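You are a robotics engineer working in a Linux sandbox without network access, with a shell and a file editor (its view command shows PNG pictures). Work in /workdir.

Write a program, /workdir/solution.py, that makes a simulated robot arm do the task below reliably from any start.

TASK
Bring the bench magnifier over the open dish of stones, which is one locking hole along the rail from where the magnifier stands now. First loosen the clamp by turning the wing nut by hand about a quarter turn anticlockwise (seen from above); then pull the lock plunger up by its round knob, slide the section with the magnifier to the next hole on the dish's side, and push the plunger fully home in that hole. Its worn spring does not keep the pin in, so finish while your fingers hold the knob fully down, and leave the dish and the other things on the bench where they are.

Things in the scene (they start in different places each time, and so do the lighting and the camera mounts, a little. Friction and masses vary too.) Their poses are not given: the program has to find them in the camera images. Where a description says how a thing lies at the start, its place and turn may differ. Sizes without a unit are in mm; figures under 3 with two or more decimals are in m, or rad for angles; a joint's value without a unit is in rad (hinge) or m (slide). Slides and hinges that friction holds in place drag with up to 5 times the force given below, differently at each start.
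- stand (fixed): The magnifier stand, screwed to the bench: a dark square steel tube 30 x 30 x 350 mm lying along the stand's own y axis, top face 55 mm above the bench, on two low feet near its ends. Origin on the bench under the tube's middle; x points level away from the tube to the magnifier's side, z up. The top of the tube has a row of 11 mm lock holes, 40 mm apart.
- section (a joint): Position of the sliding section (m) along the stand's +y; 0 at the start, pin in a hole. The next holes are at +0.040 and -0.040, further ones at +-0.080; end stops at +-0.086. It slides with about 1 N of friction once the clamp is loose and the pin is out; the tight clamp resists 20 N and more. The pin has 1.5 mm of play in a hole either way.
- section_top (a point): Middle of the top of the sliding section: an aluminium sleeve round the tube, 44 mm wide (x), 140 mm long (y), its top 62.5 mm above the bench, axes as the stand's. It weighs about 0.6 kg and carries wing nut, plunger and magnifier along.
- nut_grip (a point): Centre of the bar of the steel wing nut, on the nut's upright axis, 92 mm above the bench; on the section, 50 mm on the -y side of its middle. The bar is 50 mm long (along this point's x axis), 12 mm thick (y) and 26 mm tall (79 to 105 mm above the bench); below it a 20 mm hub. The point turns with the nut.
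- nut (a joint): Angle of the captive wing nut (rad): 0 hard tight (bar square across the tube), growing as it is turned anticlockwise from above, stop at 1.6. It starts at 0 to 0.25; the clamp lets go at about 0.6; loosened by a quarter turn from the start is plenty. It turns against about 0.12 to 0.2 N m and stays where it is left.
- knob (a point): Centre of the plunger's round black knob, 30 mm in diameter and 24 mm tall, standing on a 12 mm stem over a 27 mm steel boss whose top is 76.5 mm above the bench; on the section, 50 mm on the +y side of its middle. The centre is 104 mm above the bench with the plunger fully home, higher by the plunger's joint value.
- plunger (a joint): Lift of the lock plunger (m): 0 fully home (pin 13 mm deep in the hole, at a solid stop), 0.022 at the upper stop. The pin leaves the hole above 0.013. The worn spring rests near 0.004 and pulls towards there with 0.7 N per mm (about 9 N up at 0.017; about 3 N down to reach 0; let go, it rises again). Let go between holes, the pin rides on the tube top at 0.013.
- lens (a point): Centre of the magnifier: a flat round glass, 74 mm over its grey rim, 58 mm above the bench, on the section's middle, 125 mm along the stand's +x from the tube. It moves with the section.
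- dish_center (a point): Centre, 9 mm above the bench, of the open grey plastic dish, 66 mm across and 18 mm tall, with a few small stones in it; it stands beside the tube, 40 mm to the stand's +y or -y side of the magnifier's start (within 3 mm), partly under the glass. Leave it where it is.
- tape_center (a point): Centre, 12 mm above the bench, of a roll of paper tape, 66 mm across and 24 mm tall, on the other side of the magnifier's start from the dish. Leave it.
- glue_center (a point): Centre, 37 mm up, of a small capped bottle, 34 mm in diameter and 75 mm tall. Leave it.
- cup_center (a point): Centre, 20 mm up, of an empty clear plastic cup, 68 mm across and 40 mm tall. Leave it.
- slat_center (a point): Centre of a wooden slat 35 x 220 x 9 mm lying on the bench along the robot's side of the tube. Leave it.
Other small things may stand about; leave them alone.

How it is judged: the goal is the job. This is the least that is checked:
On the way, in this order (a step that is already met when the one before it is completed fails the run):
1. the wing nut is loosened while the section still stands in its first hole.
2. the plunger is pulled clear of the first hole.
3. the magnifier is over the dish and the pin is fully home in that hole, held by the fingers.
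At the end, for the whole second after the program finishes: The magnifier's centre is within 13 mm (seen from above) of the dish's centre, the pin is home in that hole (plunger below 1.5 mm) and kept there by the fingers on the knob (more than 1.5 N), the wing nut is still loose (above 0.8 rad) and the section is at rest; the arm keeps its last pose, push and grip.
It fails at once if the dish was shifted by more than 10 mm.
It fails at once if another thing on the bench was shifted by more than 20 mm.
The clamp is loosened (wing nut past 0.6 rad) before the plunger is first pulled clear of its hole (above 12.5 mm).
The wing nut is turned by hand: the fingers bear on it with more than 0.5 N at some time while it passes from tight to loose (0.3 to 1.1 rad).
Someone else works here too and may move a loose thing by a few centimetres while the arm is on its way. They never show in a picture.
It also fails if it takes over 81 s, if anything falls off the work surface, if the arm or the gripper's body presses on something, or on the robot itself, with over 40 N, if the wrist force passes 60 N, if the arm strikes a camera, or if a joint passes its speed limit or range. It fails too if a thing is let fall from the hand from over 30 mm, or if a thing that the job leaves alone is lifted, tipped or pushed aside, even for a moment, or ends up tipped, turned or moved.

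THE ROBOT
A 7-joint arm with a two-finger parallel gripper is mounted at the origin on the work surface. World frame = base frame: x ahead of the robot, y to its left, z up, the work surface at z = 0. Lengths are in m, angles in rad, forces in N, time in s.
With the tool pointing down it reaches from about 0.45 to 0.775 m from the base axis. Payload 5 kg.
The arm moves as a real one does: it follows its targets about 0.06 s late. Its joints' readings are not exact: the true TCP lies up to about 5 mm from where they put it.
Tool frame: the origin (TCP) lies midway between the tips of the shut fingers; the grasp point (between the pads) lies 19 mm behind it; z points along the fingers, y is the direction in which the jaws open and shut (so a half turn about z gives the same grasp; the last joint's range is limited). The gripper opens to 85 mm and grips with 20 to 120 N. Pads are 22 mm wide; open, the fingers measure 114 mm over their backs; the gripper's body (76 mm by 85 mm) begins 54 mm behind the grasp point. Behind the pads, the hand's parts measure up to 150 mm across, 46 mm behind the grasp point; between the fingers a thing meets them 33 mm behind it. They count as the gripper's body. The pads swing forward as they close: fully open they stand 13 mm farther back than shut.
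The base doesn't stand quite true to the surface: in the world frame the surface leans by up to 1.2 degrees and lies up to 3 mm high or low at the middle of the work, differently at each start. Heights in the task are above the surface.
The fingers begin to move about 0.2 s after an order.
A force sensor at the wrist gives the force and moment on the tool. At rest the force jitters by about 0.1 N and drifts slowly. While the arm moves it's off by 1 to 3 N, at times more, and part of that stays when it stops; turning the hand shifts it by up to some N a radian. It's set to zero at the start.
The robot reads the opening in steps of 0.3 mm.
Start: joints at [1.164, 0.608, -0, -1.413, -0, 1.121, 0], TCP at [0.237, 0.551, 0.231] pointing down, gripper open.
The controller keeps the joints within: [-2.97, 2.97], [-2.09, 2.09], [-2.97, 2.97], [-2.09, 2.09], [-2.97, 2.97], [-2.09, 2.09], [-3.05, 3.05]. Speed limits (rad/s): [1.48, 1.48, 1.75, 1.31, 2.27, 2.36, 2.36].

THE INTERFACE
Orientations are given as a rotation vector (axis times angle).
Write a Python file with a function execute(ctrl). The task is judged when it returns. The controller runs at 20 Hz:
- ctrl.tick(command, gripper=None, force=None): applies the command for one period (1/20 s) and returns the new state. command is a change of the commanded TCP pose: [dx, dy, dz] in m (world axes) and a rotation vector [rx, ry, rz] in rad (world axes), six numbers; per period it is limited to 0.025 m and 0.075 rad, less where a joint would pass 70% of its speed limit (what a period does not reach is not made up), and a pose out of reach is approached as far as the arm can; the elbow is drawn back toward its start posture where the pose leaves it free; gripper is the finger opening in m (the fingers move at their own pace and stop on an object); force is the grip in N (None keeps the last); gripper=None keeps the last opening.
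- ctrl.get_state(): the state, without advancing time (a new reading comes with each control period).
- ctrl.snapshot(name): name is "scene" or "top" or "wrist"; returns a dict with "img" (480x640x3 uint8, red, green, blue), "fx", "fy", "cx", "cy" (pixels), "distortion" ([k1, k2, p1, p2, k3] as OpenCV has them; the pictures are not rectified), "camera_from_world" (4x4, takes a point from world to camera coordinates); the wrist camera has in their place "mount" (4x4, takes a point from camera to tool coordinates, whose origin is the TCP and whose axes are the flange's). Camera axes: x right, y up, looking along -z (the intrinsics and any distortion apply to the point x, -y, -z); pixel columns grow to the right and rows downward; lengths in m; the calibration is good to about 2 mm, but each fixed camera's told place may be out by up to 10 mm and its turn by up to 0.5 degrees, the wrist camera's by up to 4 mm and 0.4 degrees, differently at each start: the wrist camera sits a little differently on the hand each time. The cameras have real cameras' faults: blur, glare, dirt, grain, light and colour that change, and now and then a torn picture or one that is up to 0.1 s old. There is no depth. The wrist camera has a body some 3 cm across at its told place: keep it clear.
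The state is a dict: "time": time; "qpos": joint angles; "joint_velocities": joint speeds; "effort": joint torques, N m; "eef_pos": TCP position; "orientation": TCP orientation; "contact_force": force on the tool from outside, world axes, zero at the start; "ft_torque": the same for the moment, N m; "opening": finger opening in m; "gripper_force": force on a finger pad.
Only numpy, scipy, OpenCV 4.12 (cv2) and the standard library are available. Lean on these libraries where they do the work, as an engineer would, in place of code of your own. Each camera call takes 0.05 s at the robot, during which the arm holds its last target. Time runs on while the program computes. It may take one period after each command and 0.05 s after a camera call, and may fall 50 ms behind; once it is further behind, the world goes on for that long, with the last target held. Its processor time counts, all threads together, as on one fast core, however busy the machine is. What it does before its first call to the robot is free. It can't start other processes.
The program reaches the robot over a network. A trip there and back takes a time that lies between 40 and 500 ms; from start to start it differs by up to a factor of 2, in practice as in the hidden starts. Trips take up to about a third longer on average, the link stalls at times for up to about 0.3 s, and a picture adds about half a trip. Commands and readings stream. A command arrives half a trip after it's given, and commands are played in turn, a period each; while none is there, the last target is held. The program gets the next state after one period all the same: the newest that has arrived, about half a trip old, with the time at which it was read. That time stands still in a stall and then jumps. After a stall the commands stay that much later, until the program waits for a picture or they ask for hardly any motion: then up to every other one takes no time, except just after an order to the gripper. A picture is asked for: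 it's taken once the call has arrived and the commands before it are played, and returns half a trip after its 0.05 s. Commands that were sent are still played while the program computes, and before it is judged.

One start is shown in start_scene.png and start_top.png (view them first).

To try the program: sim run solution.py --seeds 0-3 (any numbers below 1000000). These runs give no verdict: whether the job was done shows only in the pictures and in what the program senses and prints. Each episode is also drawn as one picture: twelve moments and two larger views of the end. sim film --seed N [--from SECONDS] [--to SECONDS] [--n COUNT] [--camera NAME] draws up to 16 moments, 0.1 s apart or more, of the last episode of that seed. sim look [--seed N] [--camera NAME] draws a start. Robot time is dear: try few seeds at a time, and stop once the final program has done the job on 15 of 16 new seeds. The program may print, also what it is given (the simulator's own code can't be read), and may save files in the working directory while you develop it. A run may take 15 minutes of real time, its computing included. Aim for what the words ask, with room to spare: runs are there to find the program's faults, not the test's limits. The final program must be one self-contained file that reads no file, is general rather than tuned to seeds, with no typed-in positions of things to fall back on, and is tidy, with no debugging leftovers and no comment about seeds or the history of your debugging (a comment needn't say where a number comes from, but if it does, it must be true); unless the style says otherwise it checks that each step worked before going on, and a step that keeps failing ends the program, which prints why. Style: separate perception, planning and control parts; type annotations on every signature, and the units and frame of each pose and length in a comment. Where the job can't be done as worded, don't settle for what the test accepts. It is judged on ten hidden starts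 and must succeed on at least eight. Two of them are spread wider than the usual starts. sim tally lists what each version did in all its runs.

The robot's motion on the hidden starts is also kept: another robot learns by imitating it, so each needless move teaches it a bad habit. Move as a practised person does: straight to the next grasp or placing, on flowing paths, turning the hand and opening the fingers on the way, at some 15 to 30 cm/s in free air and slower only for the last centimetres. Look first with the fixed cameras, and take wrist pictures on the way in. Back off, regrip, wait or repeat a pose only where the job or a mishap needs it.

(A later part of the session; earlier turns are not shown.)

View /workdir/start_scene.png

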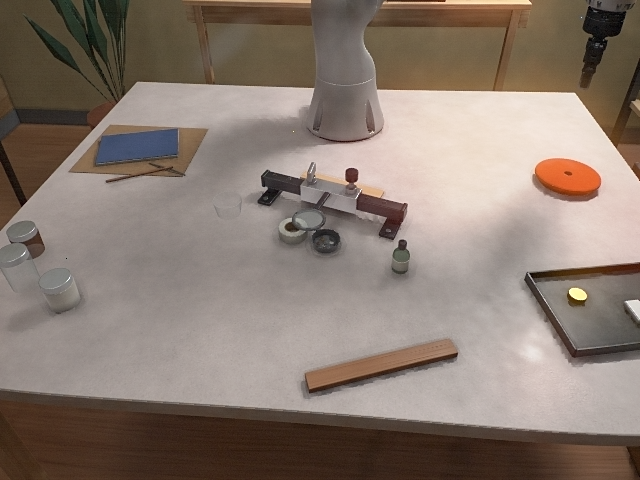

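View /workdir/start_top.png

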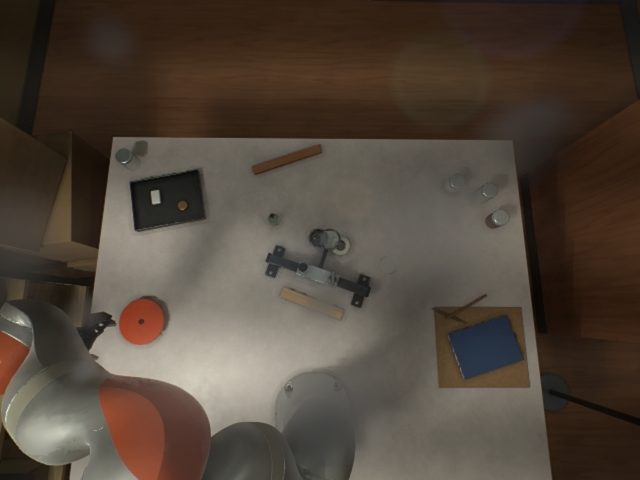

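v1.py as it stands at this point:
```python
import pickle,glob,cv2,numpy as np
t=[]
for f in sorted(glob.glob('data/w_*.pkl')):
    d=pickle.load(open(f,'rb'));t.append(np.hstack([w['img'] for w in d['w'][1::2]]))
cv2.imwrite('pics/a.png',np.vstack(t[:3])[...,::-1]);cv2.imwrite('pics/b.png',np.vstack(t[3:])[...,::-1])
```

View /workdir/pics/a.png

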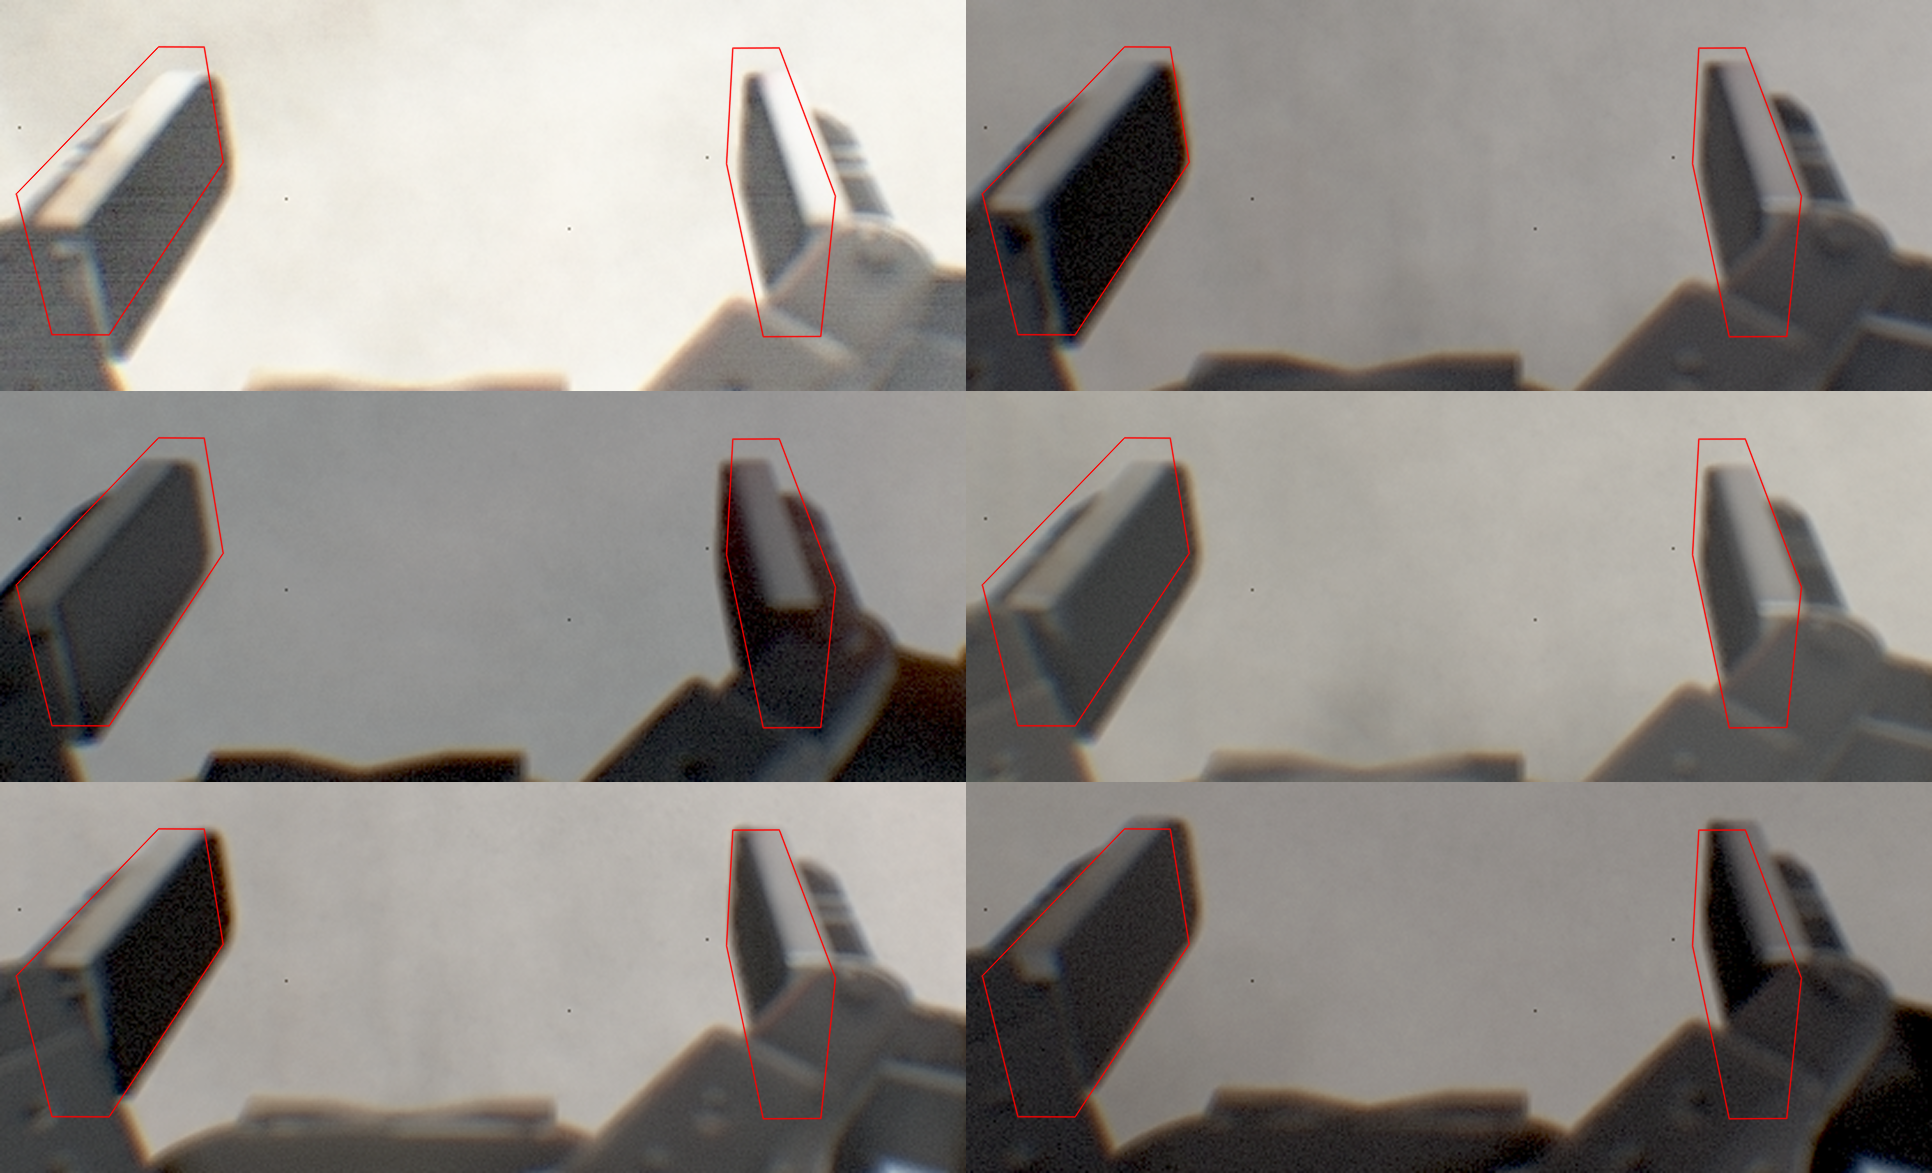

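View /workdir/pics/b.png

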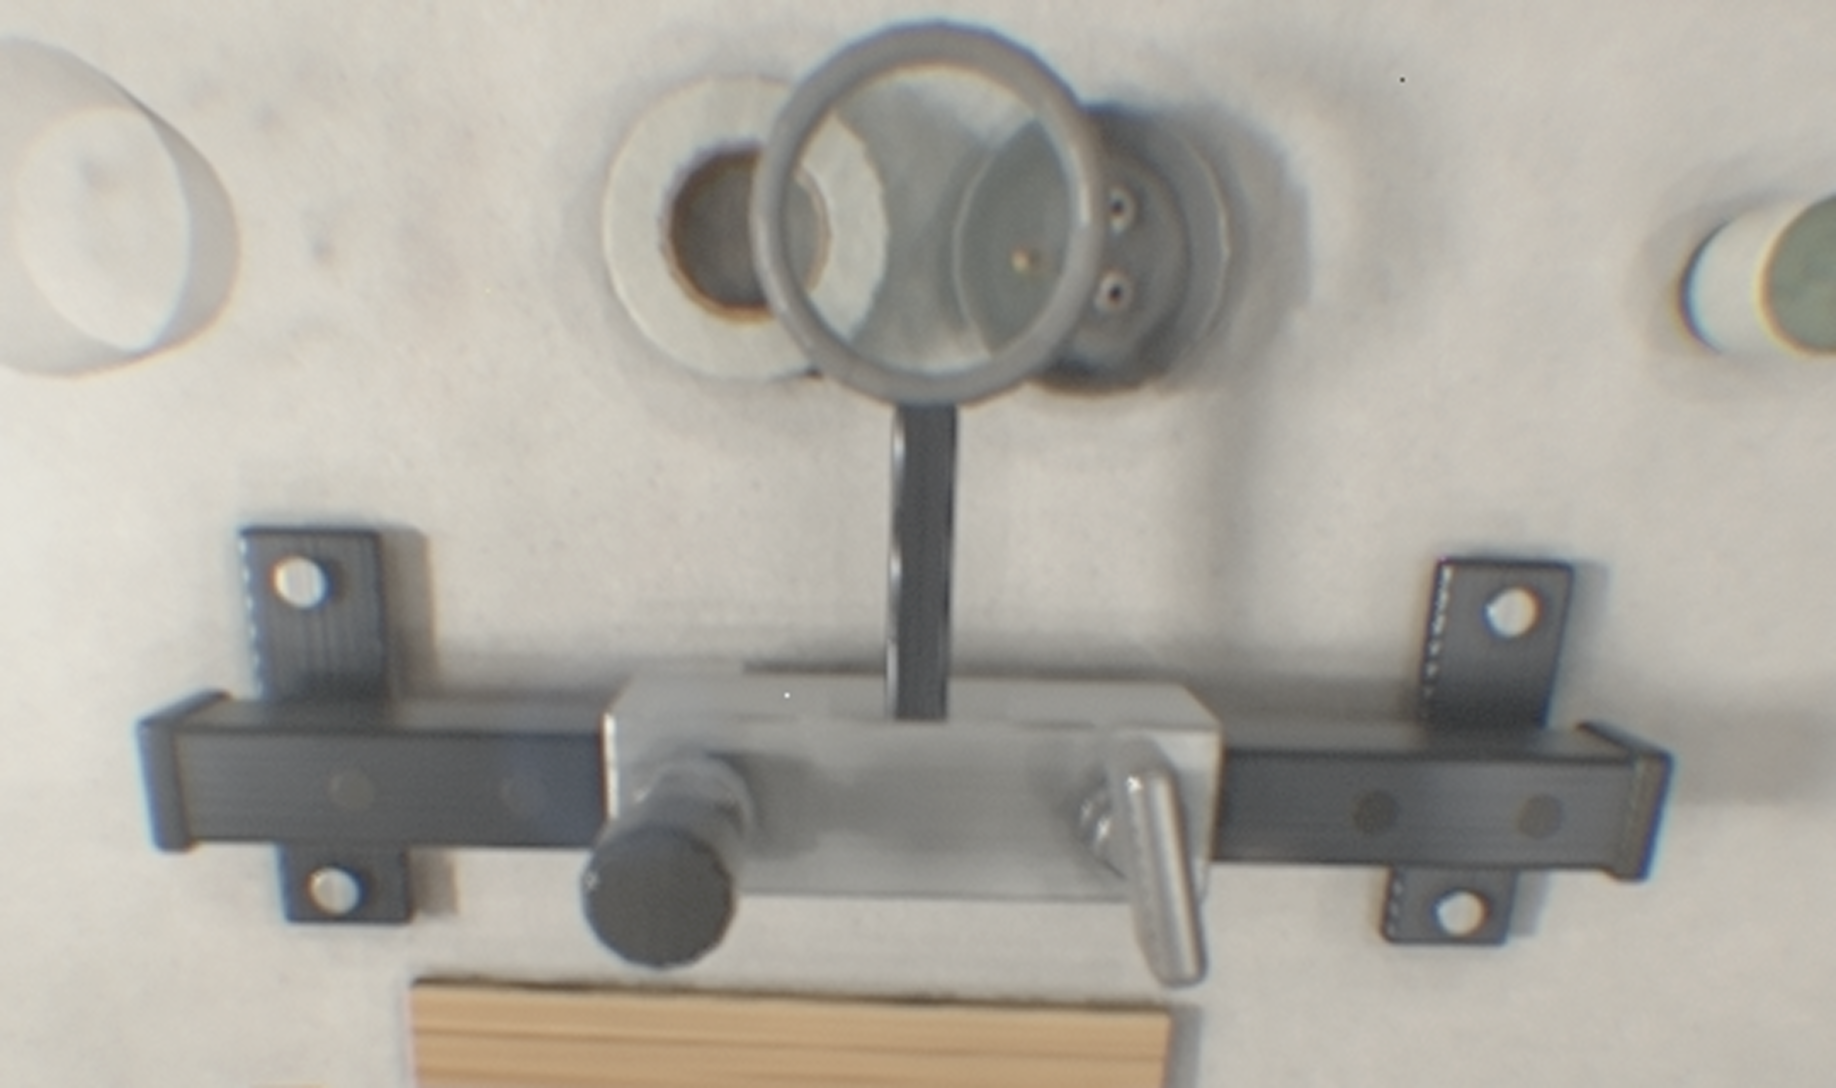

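```bash
cd /workdir; cat > perc.py <<'E'
"""Move the bench magnifier one locking hole along its rail, over the dish of stones.

Units are m, rad, N and s unless a name or comment says otherwise. Frames:
  world   the robot's base, z up.
  stand   origin on the bench under the tube's middle, x to the magnifier, y along the tube, z up.
  tool    origin at the TCP, z along the fingers, y the direction in which the jaws move.
  camera  OpenCV's: x right, y down, z ahead.
"""
from __future__ import annotations

from dataclasses import dataclass
from typing import Any, Callable, Optional, Sequence

import cv2
import numpy as np
from scipy.ndimage import map_coordinates
from scipy.optimize import least_squares
from scipy.spatial.transform import Rotation

Array = np.ndarray


class StepFailed(Exception):
    """A step did not work and cannot be put right."""


# ======================================================================================
# Geometry
# ======================================================================================

@dataclass(frozen=True)
class Pose:
    """A child frame in a parent frame: its origin (m) and its turn."""
    pos: Array
    rot: Rotation

    def apply(self, points: Any) -> Array:
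        """Points (..., 3), m, from the child frame to the parent frame."""
        return np.asarray(points) @ self.rot.as_matrix().T + self.pos

    def __matmul__(self, other: Pose) -> Pose:
        return Pose(self.apply(other.pos), self.rot * other.rot)

    def inv(self) -> Pose:
        return Pose(-self.rot.inv().apply(self.pos), self.rot.inv())

    def nudged(self, step: Array) -> Pose:
        """This pose after a shift (m) and a rotation vector (rad) in its own axes."""
        return self @ Pose(step[:3], Rotation.from_rotvec(step[3:]))


def about_z(angle: float) -> Rotation:
    return Rotation.from_rotvec([0.0, 0.0, angle])


@dataclass(frozen=True)
class Part:
    """A convex solid: corners (n, 3) in m in its model's frame, and darkness (bench 0, black 1)."""
    corners: Array
    darkness: float


def box(centre: Sequence[float], size: Sequence[float], darkness: float) -> Part:
    """An axis-aligned box; centre and size in m, in the model's frame."""
    signs = np.array([[x, y, z] for x in (-1, 1) for y in (-1, 1) for z in (-1, 1)])
    return Part(np.array(centre) + signs * np.array(size) / 2, darkness)


def cylinder(centre: Sequence[float], diameter: float, height: float, darkness: float) -> Part:
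    """An upright cylinder; centre and sizes in m, in the model's frame."""
    turn = np.linspace(0, 2 * np.pi, 20, endpoint=False)
    ring = np.column_stack([np.cos(turn), np.sin(turn), 0 * turn]) * diameter / 2 + centre
    up = np.array([0, 0, height / 2])
    return Part(np.vstack([ring - up, ring + up]), darkness)


# Stand frame, m, with the section in its first hole.
NUT_AXIS = np.array([0.0, -0.050, 0.0])
KNOB_AXIS = np.array([0.0, 0.050, 0.0])
LENS = np.array([0.125, 0.0, 0.058])
TUBE_TOP = 0.055
HOLE_PITCH = 0.040
NUT_BAR = (0.050, 0.012, 0.026)     # length, thickness, height
NUT_BAR_TOP = 0.105
KNOB_DIAMETER = 0.030
KNOB_HOME_HEIGHT = 0.104            # of its centre
# Plunger lifts, m.
PLUNGER_REST = 0.004
PLUNGER_CLEAR = 0.013
# Angles of the wing nut, rad.
NUT_START_MAX = 0.25

#MODEL
def make(D):
  return (
    *(box((0, y, D['fz']/2), (D['fl'], D['fw'], D['fz']), 1.0) for y in (-D['fy'], D['fy'])),
    *(cylinder((x, y, D['bz']), D['bd'], 0.002, 0.2) for x in (-D['bx'], D['bx']) for y in (-D['fy'], D['fy'])),
    box((0, 0, 0.040), (0.030, 0.350, 0.030), 1.0),
    *(box((0, y, 0.040), (D['cw'], 0.006, D['cw']), 1.0) for y in (-D['cy'], D['cy'])),
    box((0, 0, 0.0405), (0.044, 0.140, 0.044), 0.2),
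    box((0.056, 0, D['az']), (0.068, D['aw'], 0.006), 1.0),
    cylinder(LENS, 0.074, 0.004, 0.4),
    cylinder(KNOB_AXIS + (0, 0, 0.080), 0.027, 0.032, 0.7),
    cylinder(KNOB_AXIS + (0, 0, D['kz']), D['kd'], 0.022, 1.0),
  )
D0=dict(fz=.006,fl=.104,fw=.034,fy=.15,bz=.009,bd=.012,bx=.04,cw=.034,cy=.175,az=.056,aw=.012,kz=.108,kd=.03)
STAND_MODEL=make(D0)
#END


# ======================================================================================
# Perception
# ======================================================================================

@dataclass(frozen=True)
class View:
    """A picture with its calibration; `camera` is the camera's pose in the view's own frame."""
    rgb: Array
    grey: Array
    matrix: Array
    distortion: Array
    camera: Pose

    @staticmethod
    def from_snapshot(shot: dict[str, Any], hand: Optional[Pose] = None) -> View:
        """A fixed camera's view is in the world frame; the wrist's in the parent frame of `hand`."""
        told = shot["mount"] if hand is not None else np.linalg.inv(shot["camera_from_world"])
        camera = Pose(told[:3, 3], Rotation.from_matrix(told[:3, :3] * [1, -1, -1]))
        grey = cv2.cvtColor(shot["img"], cv2.COLOR_RGB2GRAY).astype(np.float32)
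        matrix = np.array([[shot["fx"], 0, shot["cx"]], [0, shot["fy"], shot["cy"]], [0, 0, 1]])
        return View(shot["img"], cv2.GaussianBlur(grey, (0, 0), 0.8), matrix,
                    np.asarray(shot["distortion"], float),
                    camera if hand is None else hand @ camera)

    def project(self, points: Array) -> Array:
        """Pixels (..., 2) of points (..., 3), m, in the view's frame."""
        local = self.camera.inv().apply(points).reshape(-1, 3)
        # Far outside the picture the distortion polynomial would fold points back into it.
        local[:, 2] = np.maximum(local[:, 2], np.hypot(local[:, 0], local[:, 1]) / 1.1)
        pixels, _ = cv2.projectPoints(local, np.zeros(3), np.zeros(3), self.matrix, self.distortion)
        return pixels.reshape(*points.shape[:-1], 2)


def sample(image: Array, pixels: Array, order: int = 1) -> Array:
    """A one-channel image's values at pixels (..., 2)."""
    return map_coordinates(image, [pixels[..., 1], pixels[..., 0]], order=order, mode="nearest")


def match_stand(view: View, centre: Array, reach: Sequence[float], cell: float,
                yaws: Array) -> tuple[Array, Array]:
    """Correlate the stand's model with a bird's-eye copy of the view.

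    Tries `yaws` (rad) and origins within `reach` (x, y) of `centre` on a grid of `cell`
    (m, world). Returns the scores [yaw, i, j] and the origins [i, j, xyz] (m, world).
    """
    half = round(0.21 / cell)
    xs, ys = (cell * np.arange(-n, n + 1) for n in np.int32(np.array(reach) / cell) + half)
    grid = np.stack(np.meshgrid(xs, ys, [0.0], indexing="ij"), -1)[:, :, 0] + centre
    plan = sample(view.grey, view.project(grid + (0, 0, TUBE_TOP)))
    bench = cv2.morphologyEx(plan, cv2.MORPH_CLOSE, np.ones((round(0.1 / cell),) * 2))
    darkness = 1 - plan / (bench + 1)
    eye = view.camera.pos - centre
    scores = []
    for yaw in yaws:
        template = np.zeros((2 * half + 1,) * 2, np.float32)
        turn = about_z(yaw).as_matrix()
        for part in STAND_MODEL:
            rays = part.corners @ turn.T - eye
            on_plan = eye + rays * (TUBE_TOP - eye[2]) / rays[:, 2:]
            hull = cv2.convexHull(np.int32(16 * (on_plan[:, 1::-1] / cell + half)))
            cv2.fillConvexPoly(template, hull, part.darkness, shift=4)
        template = cv2.GaussianBlur(template, (0, 0), 1) - cv2.GaussianBlur(template, (0, 0), 5)
        scores.append(cv2.matchTemplate(darkness, template, cv2.TM_CCOEFF_NORMED))
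    return np.array(scores), grid[half:-half, half:-half]


def find_stand(views: Sequence[View]) -> Optional[Pose]:
    """The stand's rough pose (world) from the fixed cameras, or None if nothing matches."""
    yaws = np.radians(np.arange(-92, 93, 4))
    maps = [match_stand(v, np.array([0.57, 0, 0]), (0.26, 0.36), 0.004, yaws) for v in views]
    origins = maps[0][1]
    # The cameras may disagree by a few cells, so each votes with its best score nearby.
    slack = 3
    votes = np.mean([maximum_filter(s, (1, 2 * slack + 1, 2 * slack + 1)) for s, _ in maps], axis=0)
    k, i, j = np.unravel_index(votes.argmax(), votes.shape)
    if votes[k, i, j] < 0.3:
        return None
    near = np.s_[max(i - slack, 0):i + slack + 1, max(j - slack, 0):j + slack + 1]
    peaks = [origins[near].reshape(-1, 3)[s[k][near].argmax()] for s, _ in maps]
    return Pose(np.mean(peaks, axis=0), about_z(yaws[k]))


def stand_outline(view: View, stand: Pose) -> tuple[Array, Array]:
    """Points (m, stand frame) on the model's visible dark-light edges, and pixel normals to the light."""
    layer = np.zeros(view.grey.shape, np.uint8)
    points, normals, owners = [], [], []
    for number, part in enumerate(STAND_MODEL, 1):
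        pixels = view.project(stand.apply(part.corners))
        hull = cv2.convexHull(np.float32(pixels), returnPoints=False).ravel()
        cv2.fillConvexPoly(layer, np.int32(16 * pixels[hull]), number, shift=4)
        for a, b in zip(hull, np.roll(hull, -1)):
            edge = pixels[b] - pixels[a]
            length = np.linalg.norm(edge) + 1e-9
            count = int(np.ceil(length / 4))
            along = (np.arange(count)[:, None] + 0.5) / count
            points.append(part.corners[a] + along * (part.corners[b] - part.corners[a]))
            normals += [[edge[1] / length, -edge[0] / length]] * count
            owners += [number] * count
    points, normals, owners = np.vstack(points), np.array(normals), np.array(owners)
    pixels = view.project(stand.apply(points))
    inner, outer = (sample(layer, pixels + side * normals, order=0) for side in (-2.5, 3.5))
    darkness = np.array([0.0] + [part.darkness for part in STAND_MODEL])
    contrast = darkness[inner] - darkness[outer]
    in_picture = np.all((pixels > 6) & (pixels < (view.grey.shape[1] - 6, FINGER_ROW)), axis=1)
    keep = (inner == owners) & (outer < owners) & (np.abs(contrast) > 0.35) & in_picture
    return points[keep], normals[keep] * np.sign(contrast[keep])[:, None]


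def find_edges(view: View, pixels: Array, normals: Array, reach: float) -> tuple[Array, Array]:
    """The steepest rise in brightness within `reach` px along each normal, and whether it is clear."""
    steps = np.arange(-reach - 1, reach + 1.01, 0.25)
    profile = sample(view.grey, pixels[:, None] + steps[:, None] * normals[:, None])
    rise = profile[:, 8:] - profile[:, :-8]
    best = rise.argmax(axis=1)
    clear = (rise.max(axis=1) > 0.05 * np.median(view.grey)) & (best > 0) & (best < rise.shape[1] - 1)
    return pixels + steps[4 + best, None] * normals, clear


def fit_edges(view: View, pose: Pose, outline: Callable[[Pose], tuple[Array, Array]],
              spread: Array, reaches: Sequence[float]) -> tuple[Pose, float]:
    """Move a model from `pose` (view's frame) until its outline lies on the picture's edges.

    `spread` is how far it is expected to be out (m and rad, in its own axes); `reaches` are the
    search widths (px) of the rounds. Returns the pose and the share of the outline that fits.
    """
    guess = np.zeros(7)     # the step in units of `spread`, then how far blur moves the edges (px)
    share = 0.0
    for reach in reaches:
        now = pose.nudged(guess[:6] * spread)
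        points, normals = outline(now)
        edges, clear = find_edges(view, view.project(now.apply(points)), normals, reach)
        if clear.sum() < 20:
            return pose, 0.0

        def misfit(x: Array) -> Array:
            pixels = view.project(pose.nudged(x[:6] * spread).apply(points[clear]))
            gaps = np.sum((pixels - edges[clear]) * normals[clear], axis=1) + x[6]
            return np.concatenate([gaps, x])

        result = least_squares(misfit, guess, loss="soft_l1", f_scale=reach / 6, max_nfev=8)
        guess = result.x
        share = np.sum(np.abs(result.fun[:-7]) < 1.5) / len(points)
    return pose.nudged(guess[:6] * spread), float(share)


def pad_outline(opening: float) -> tuple[Array, Array]:
    """Points (m, tool frame) on the edges of the open pads' dark faces, and the outward directions."""
    tip, root, half = -0.013, -0.0505, 0.011
    points, outward = [], []
    for y in (-opening / 2, opening / 2):
        for a, b, out in (((-half, y, tip), (half, y, tip), (0, 0, 1)),
                          ((-half, y, tip), (-half, y, root), (-1, 0, 0)),
                          ((half, y, tip), (half, y, root), (1, 0, 0))):
            points.append(np.linspace(a, b, 28)[3:-5])
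            outward.append(np.tile([np.subtract(b, a), out], (20, 1, 1)))
    return np.vstack(points), np.vstack(outward)

from scipy.ndimage import maximum_filter
FINGER_ROW=300

def refine_stand(view: View, rough: Pose) -> tuple[Pose, float]:
    yaw = rough.rot.as_euler("ZYX")[0]
    yaws = yaw + np.radians(np.arange(-8, 9, 2))
    scores, origins = match_stand(view, rough.pos, (0.04, 0.04), 0.002, yaws)
    k, i, j = np.unravel_index(scores.argmax(), scores.shape)
    return fit_edges(view, Pose(origins[i, j], about_z(yaws[k])), lambda p: stand_outline(view, p),
                     np.array([0.01, 0.01, 0.01, 0.01, 0.01, 0.03]), (8, 5, 3, 3))
E
cat > t2.py <<'E'
from perc import *
import perc,glob,pickle,time
np.set_printoptions(precision=2,suppress=True,linewidth=200)
def hand(s): return Pose(s['eef_pos'],Rotation.from_rotvec(s['orientation']))
data=[]
for f in sorted(glob.glob('data/w_*.pkl')):
    d=pickle.load(open(f,'rb'));t=time.process_time()
    r=find_stand([View.from_snapshot(d[n]) for n in('top','scene')]);print(r.pos*1e3,time.process_time()-t)
    for w in d['w'][:2]:
        t=time.process_time()
        v=View.from_snapshot(w,hand(w['state']));p,sh=refine_stand(v,r);print('  ',p.pos*1e3,p.rot.as_euler('ZYX',True),sh,time.process_time()-t)
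    data.append([v,p])
# bundle adjust of the dimensions
D=dict(D0);keys=list(D)
for it in range(4):
    perc.STAND_MODEL=make(D);J=[];E=[]
    for n,(v,p) in enumerate(data):
        p,sh=fit_edges(v,p,lambda p:stand_outline(v,p),np.array([.01]*6),(5,3,3));data[n][1]=p
        pts,nr=stand_outline(v,p);px=v.project(p.apply(pts));e,c=find_edges(v,px,nr,4)
        M=make(D);allc=np.vstack([m.corners for m in M]);own=np.concatenate([[i]*len(m.corners) for i,m in enumerate(M)])
        # each point as a blend of two corners of one part
        W=np.zeros((len(pts),len(allc)))
        I,K=np.nonzero((own[:,None]==own[None])&(np.arange(len(own))[:,None]<np.arange(len(own))[None]))
        A=allc[I];B=allc[K]-A
        for i,q in enumerate(pts):
            u=np.clip(((q-A)*B).sum(1)/(B*B).sum(1),0,1);j=np.linalg.norm(A+u[:,None]*B-q,axis=1).argmin();W[i,I[j]]=1-u[j];W[i,K[j]]=u[j]
        j=np.zeros((len(pts),len(keys)+7*len(data)))
        for a,k in enumerate(keys):
            c2=np.vstack([m.corners for m in make({**D,k:D[k]+1e-4})]);j[:,a]=((v.project(p.apply(W@c2))-px)*nr).sum(1)/1e-4
        for a in range(6): j[:,len(keys)+7*n+a]=((v.project(p.nudged(np.eye(6)[a]*1e-4).apply(pts))-px)*nr).sum(1)/1e-4
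        j[:,len(keys)+7*n+6]=1000
        J.append(j[c]);E.append(((e-px)*nr).sum(1)[c]);print(round(sh,2),end=' ')
    J=np.vstack(J);E=np.concatenate(E);w=1/np.sqrt(1+(E/(1.5 if it<2 else .8))**2)
    pr=np.diag([2000]*len(keys)+[1,1,1,100,100,1,100]*len(data))
    x=np.linalg.lstsq(np.vstack([J*w[:,None],pr]),np.r_[E*w,np.zeros(len(pr))],rcond=None)[0]
    for a,k in enumerate(keys): D[k]+=x[a]
    print({k:round(float(v)*1e3,1) for k,v in D.items()},x[len(keys)+6::7]*1e3)
t=[]
for v,p in data:
    print(p.pos*1e3,p.rot.as_euler('ZYX',True))
    im=cv2.resize(v.rgb[:320,60:600],None,fx=1.8,fy=1.8,interpolation=cv2.INTER_CUBIC)
    for q in v.project(p.apply(stand_outline(v,p)[0])): cv2.circle(im,tuple(np.int32(((q-[60,0]+.5)*1.8-.5)*16)),14,(255,0,0),-1,cv2.LINE_AA,4)
    t.append(im)
cv2.imwrite('pics/a.png',np.vstack([np.hstack(t[i:i+2]) for i in(0,2,4)])[...,::-1])
E
python3 t2.py
```

View /workdir/pics/a.png

```text
[574. -12.   0.] 0.9802976690000003
   [573.88 -12.08   5.73] [-22.55   0.59  -1.43] 0.3856589147286822 0.32548040200000017
   [575.26  -9.27   7.2 ] [-22.81   0.1    1.11] 0.40313111545988256 0.33993619499999994
[550. -86.   0.] 0.48717987900000015
   [541.99 -85.42   3.18] [-17.32  -0.31  -0.95] 0.4194831013916501 0.31355465500000035
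   [541.59 -84.93   2.68] [-17.17  -0.28  -1.11] 0.41420118343195267 0.2988434929999997
[524.  12.   0.] 0.3034841349999997
   [515.36   7.48   3.79] [16.7   2.5   0.49] 0.4892367906066536 0.24580566100000034
   [515.14   7.89   3.86] [16.76  2.45  0.54] 0.50293542074364 0.24989551400000032
[ 424. -120.    0.] 0.5915420359999999
   [ 407.7  -130.28   -3.2 ] [-11.01  -0.65  -1.8 ] 0.4480769230769231 0.2792585230000002
   [ 408.1  -129.82   -3.98] [-11.04  -1.27  -1.98] 0.45664739884393063 0.25264661399999966
[486.   0.   0.] 0.6454200229999998
   [496.7   -1.08   3.33] [-11.92   0.51  -2.3 ] 0.44841269841269843 0.3074921100000001
   [496.44   2.48   3.42] [-12.25   1.15   0.23] 0.4087301587301587 0.3271965400000001
[442. 124.   0.] 0.2962078970000004
   [441.45 125.19   6.32] [-25.11   2.29  -1.  ] 0.42322834645669294 0.22159955400000086
   [441.26 125.51   5.95] [-25.05   2.25  -1.11] 0.4518664047151277 0.21823843700000012
0.4 0.4 0.5 0.46 0.42 0.43 {'fz': 7.0, 'fl': 105.4, 'fw': 33.7, 'fy': 150.8, 'bz': 10.1, 'bd': 12.0, 'bx': 40.5, 'cw': 33.2, 'cy': 175.7, 'az': 56.8, 'aw': 12.7, 'kz': 108.6, 'kd': 29.6} [0.13 0.19 0.13 0.23 0.05 0.17]
0.46 0.45 0.55 0.48 0.47 0.48 {'fz': 8.0, 'fl': 106.8, 'fw': 33.4, 'fy': 151.1, 'bz': 11.5, 'bd': 11.9, 'bx': 40.9, 'cw': 32.7, 'cy': 176.1, 'az': 57.7, 'aw': 13.0, 'kz': 108.9, 'kd': 29.3} [0.08 0.15 0.06 0.32 0.06 0.02]
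0.48 0.5 0.57 0.48 0.5 0.52 {'fz': 8.4, 'fl': 107.5, 'fw': 33.3, 'fy': 151.3, 'bz': 12.5, 'bd': 11.6, 'bx': 41.2, 'cw': 32.5, 'cy': 176.4, 'az': 58.3, 'aw': 13.2, 'kz': 108.9, 'kd': 29.1} [ 0.02 -0.   -0.01  0.26  0.05 -0.06]
0.51 0.54 0.61 0.48 0.49 0.55 {'fz': 9.0, 'fl': 107.9, 'fw': 33.4, 'fy': 151.6, 'bz': 13.5, 'bd': 11.4, 'bx': 41.5, 'cw': 32.4, 'cy': 176.4, 'az': 58.8, 'aw': 13.4, 'kz': 108.9, 'kd': 29.0} [-0.01 -0.08 -0.    0.17  0.06 -0.12]
[573.9   -8.69   6.14] [-22.72   0.6    1.05]
[541.71 -83.76   2.15] [-17.33  -0.58  -0.49]
[516.18   8.24   2.35] [16.69  1.26  0.44]
[ 407.24 -128.67   -4.35] [-11.28  -0.42  -1.64]
[495.96   2.58   1.66] [-12.31   0.97  -0.03]
[441.53 125.69   0.94] [-25.2    0.65  -1.12]
```

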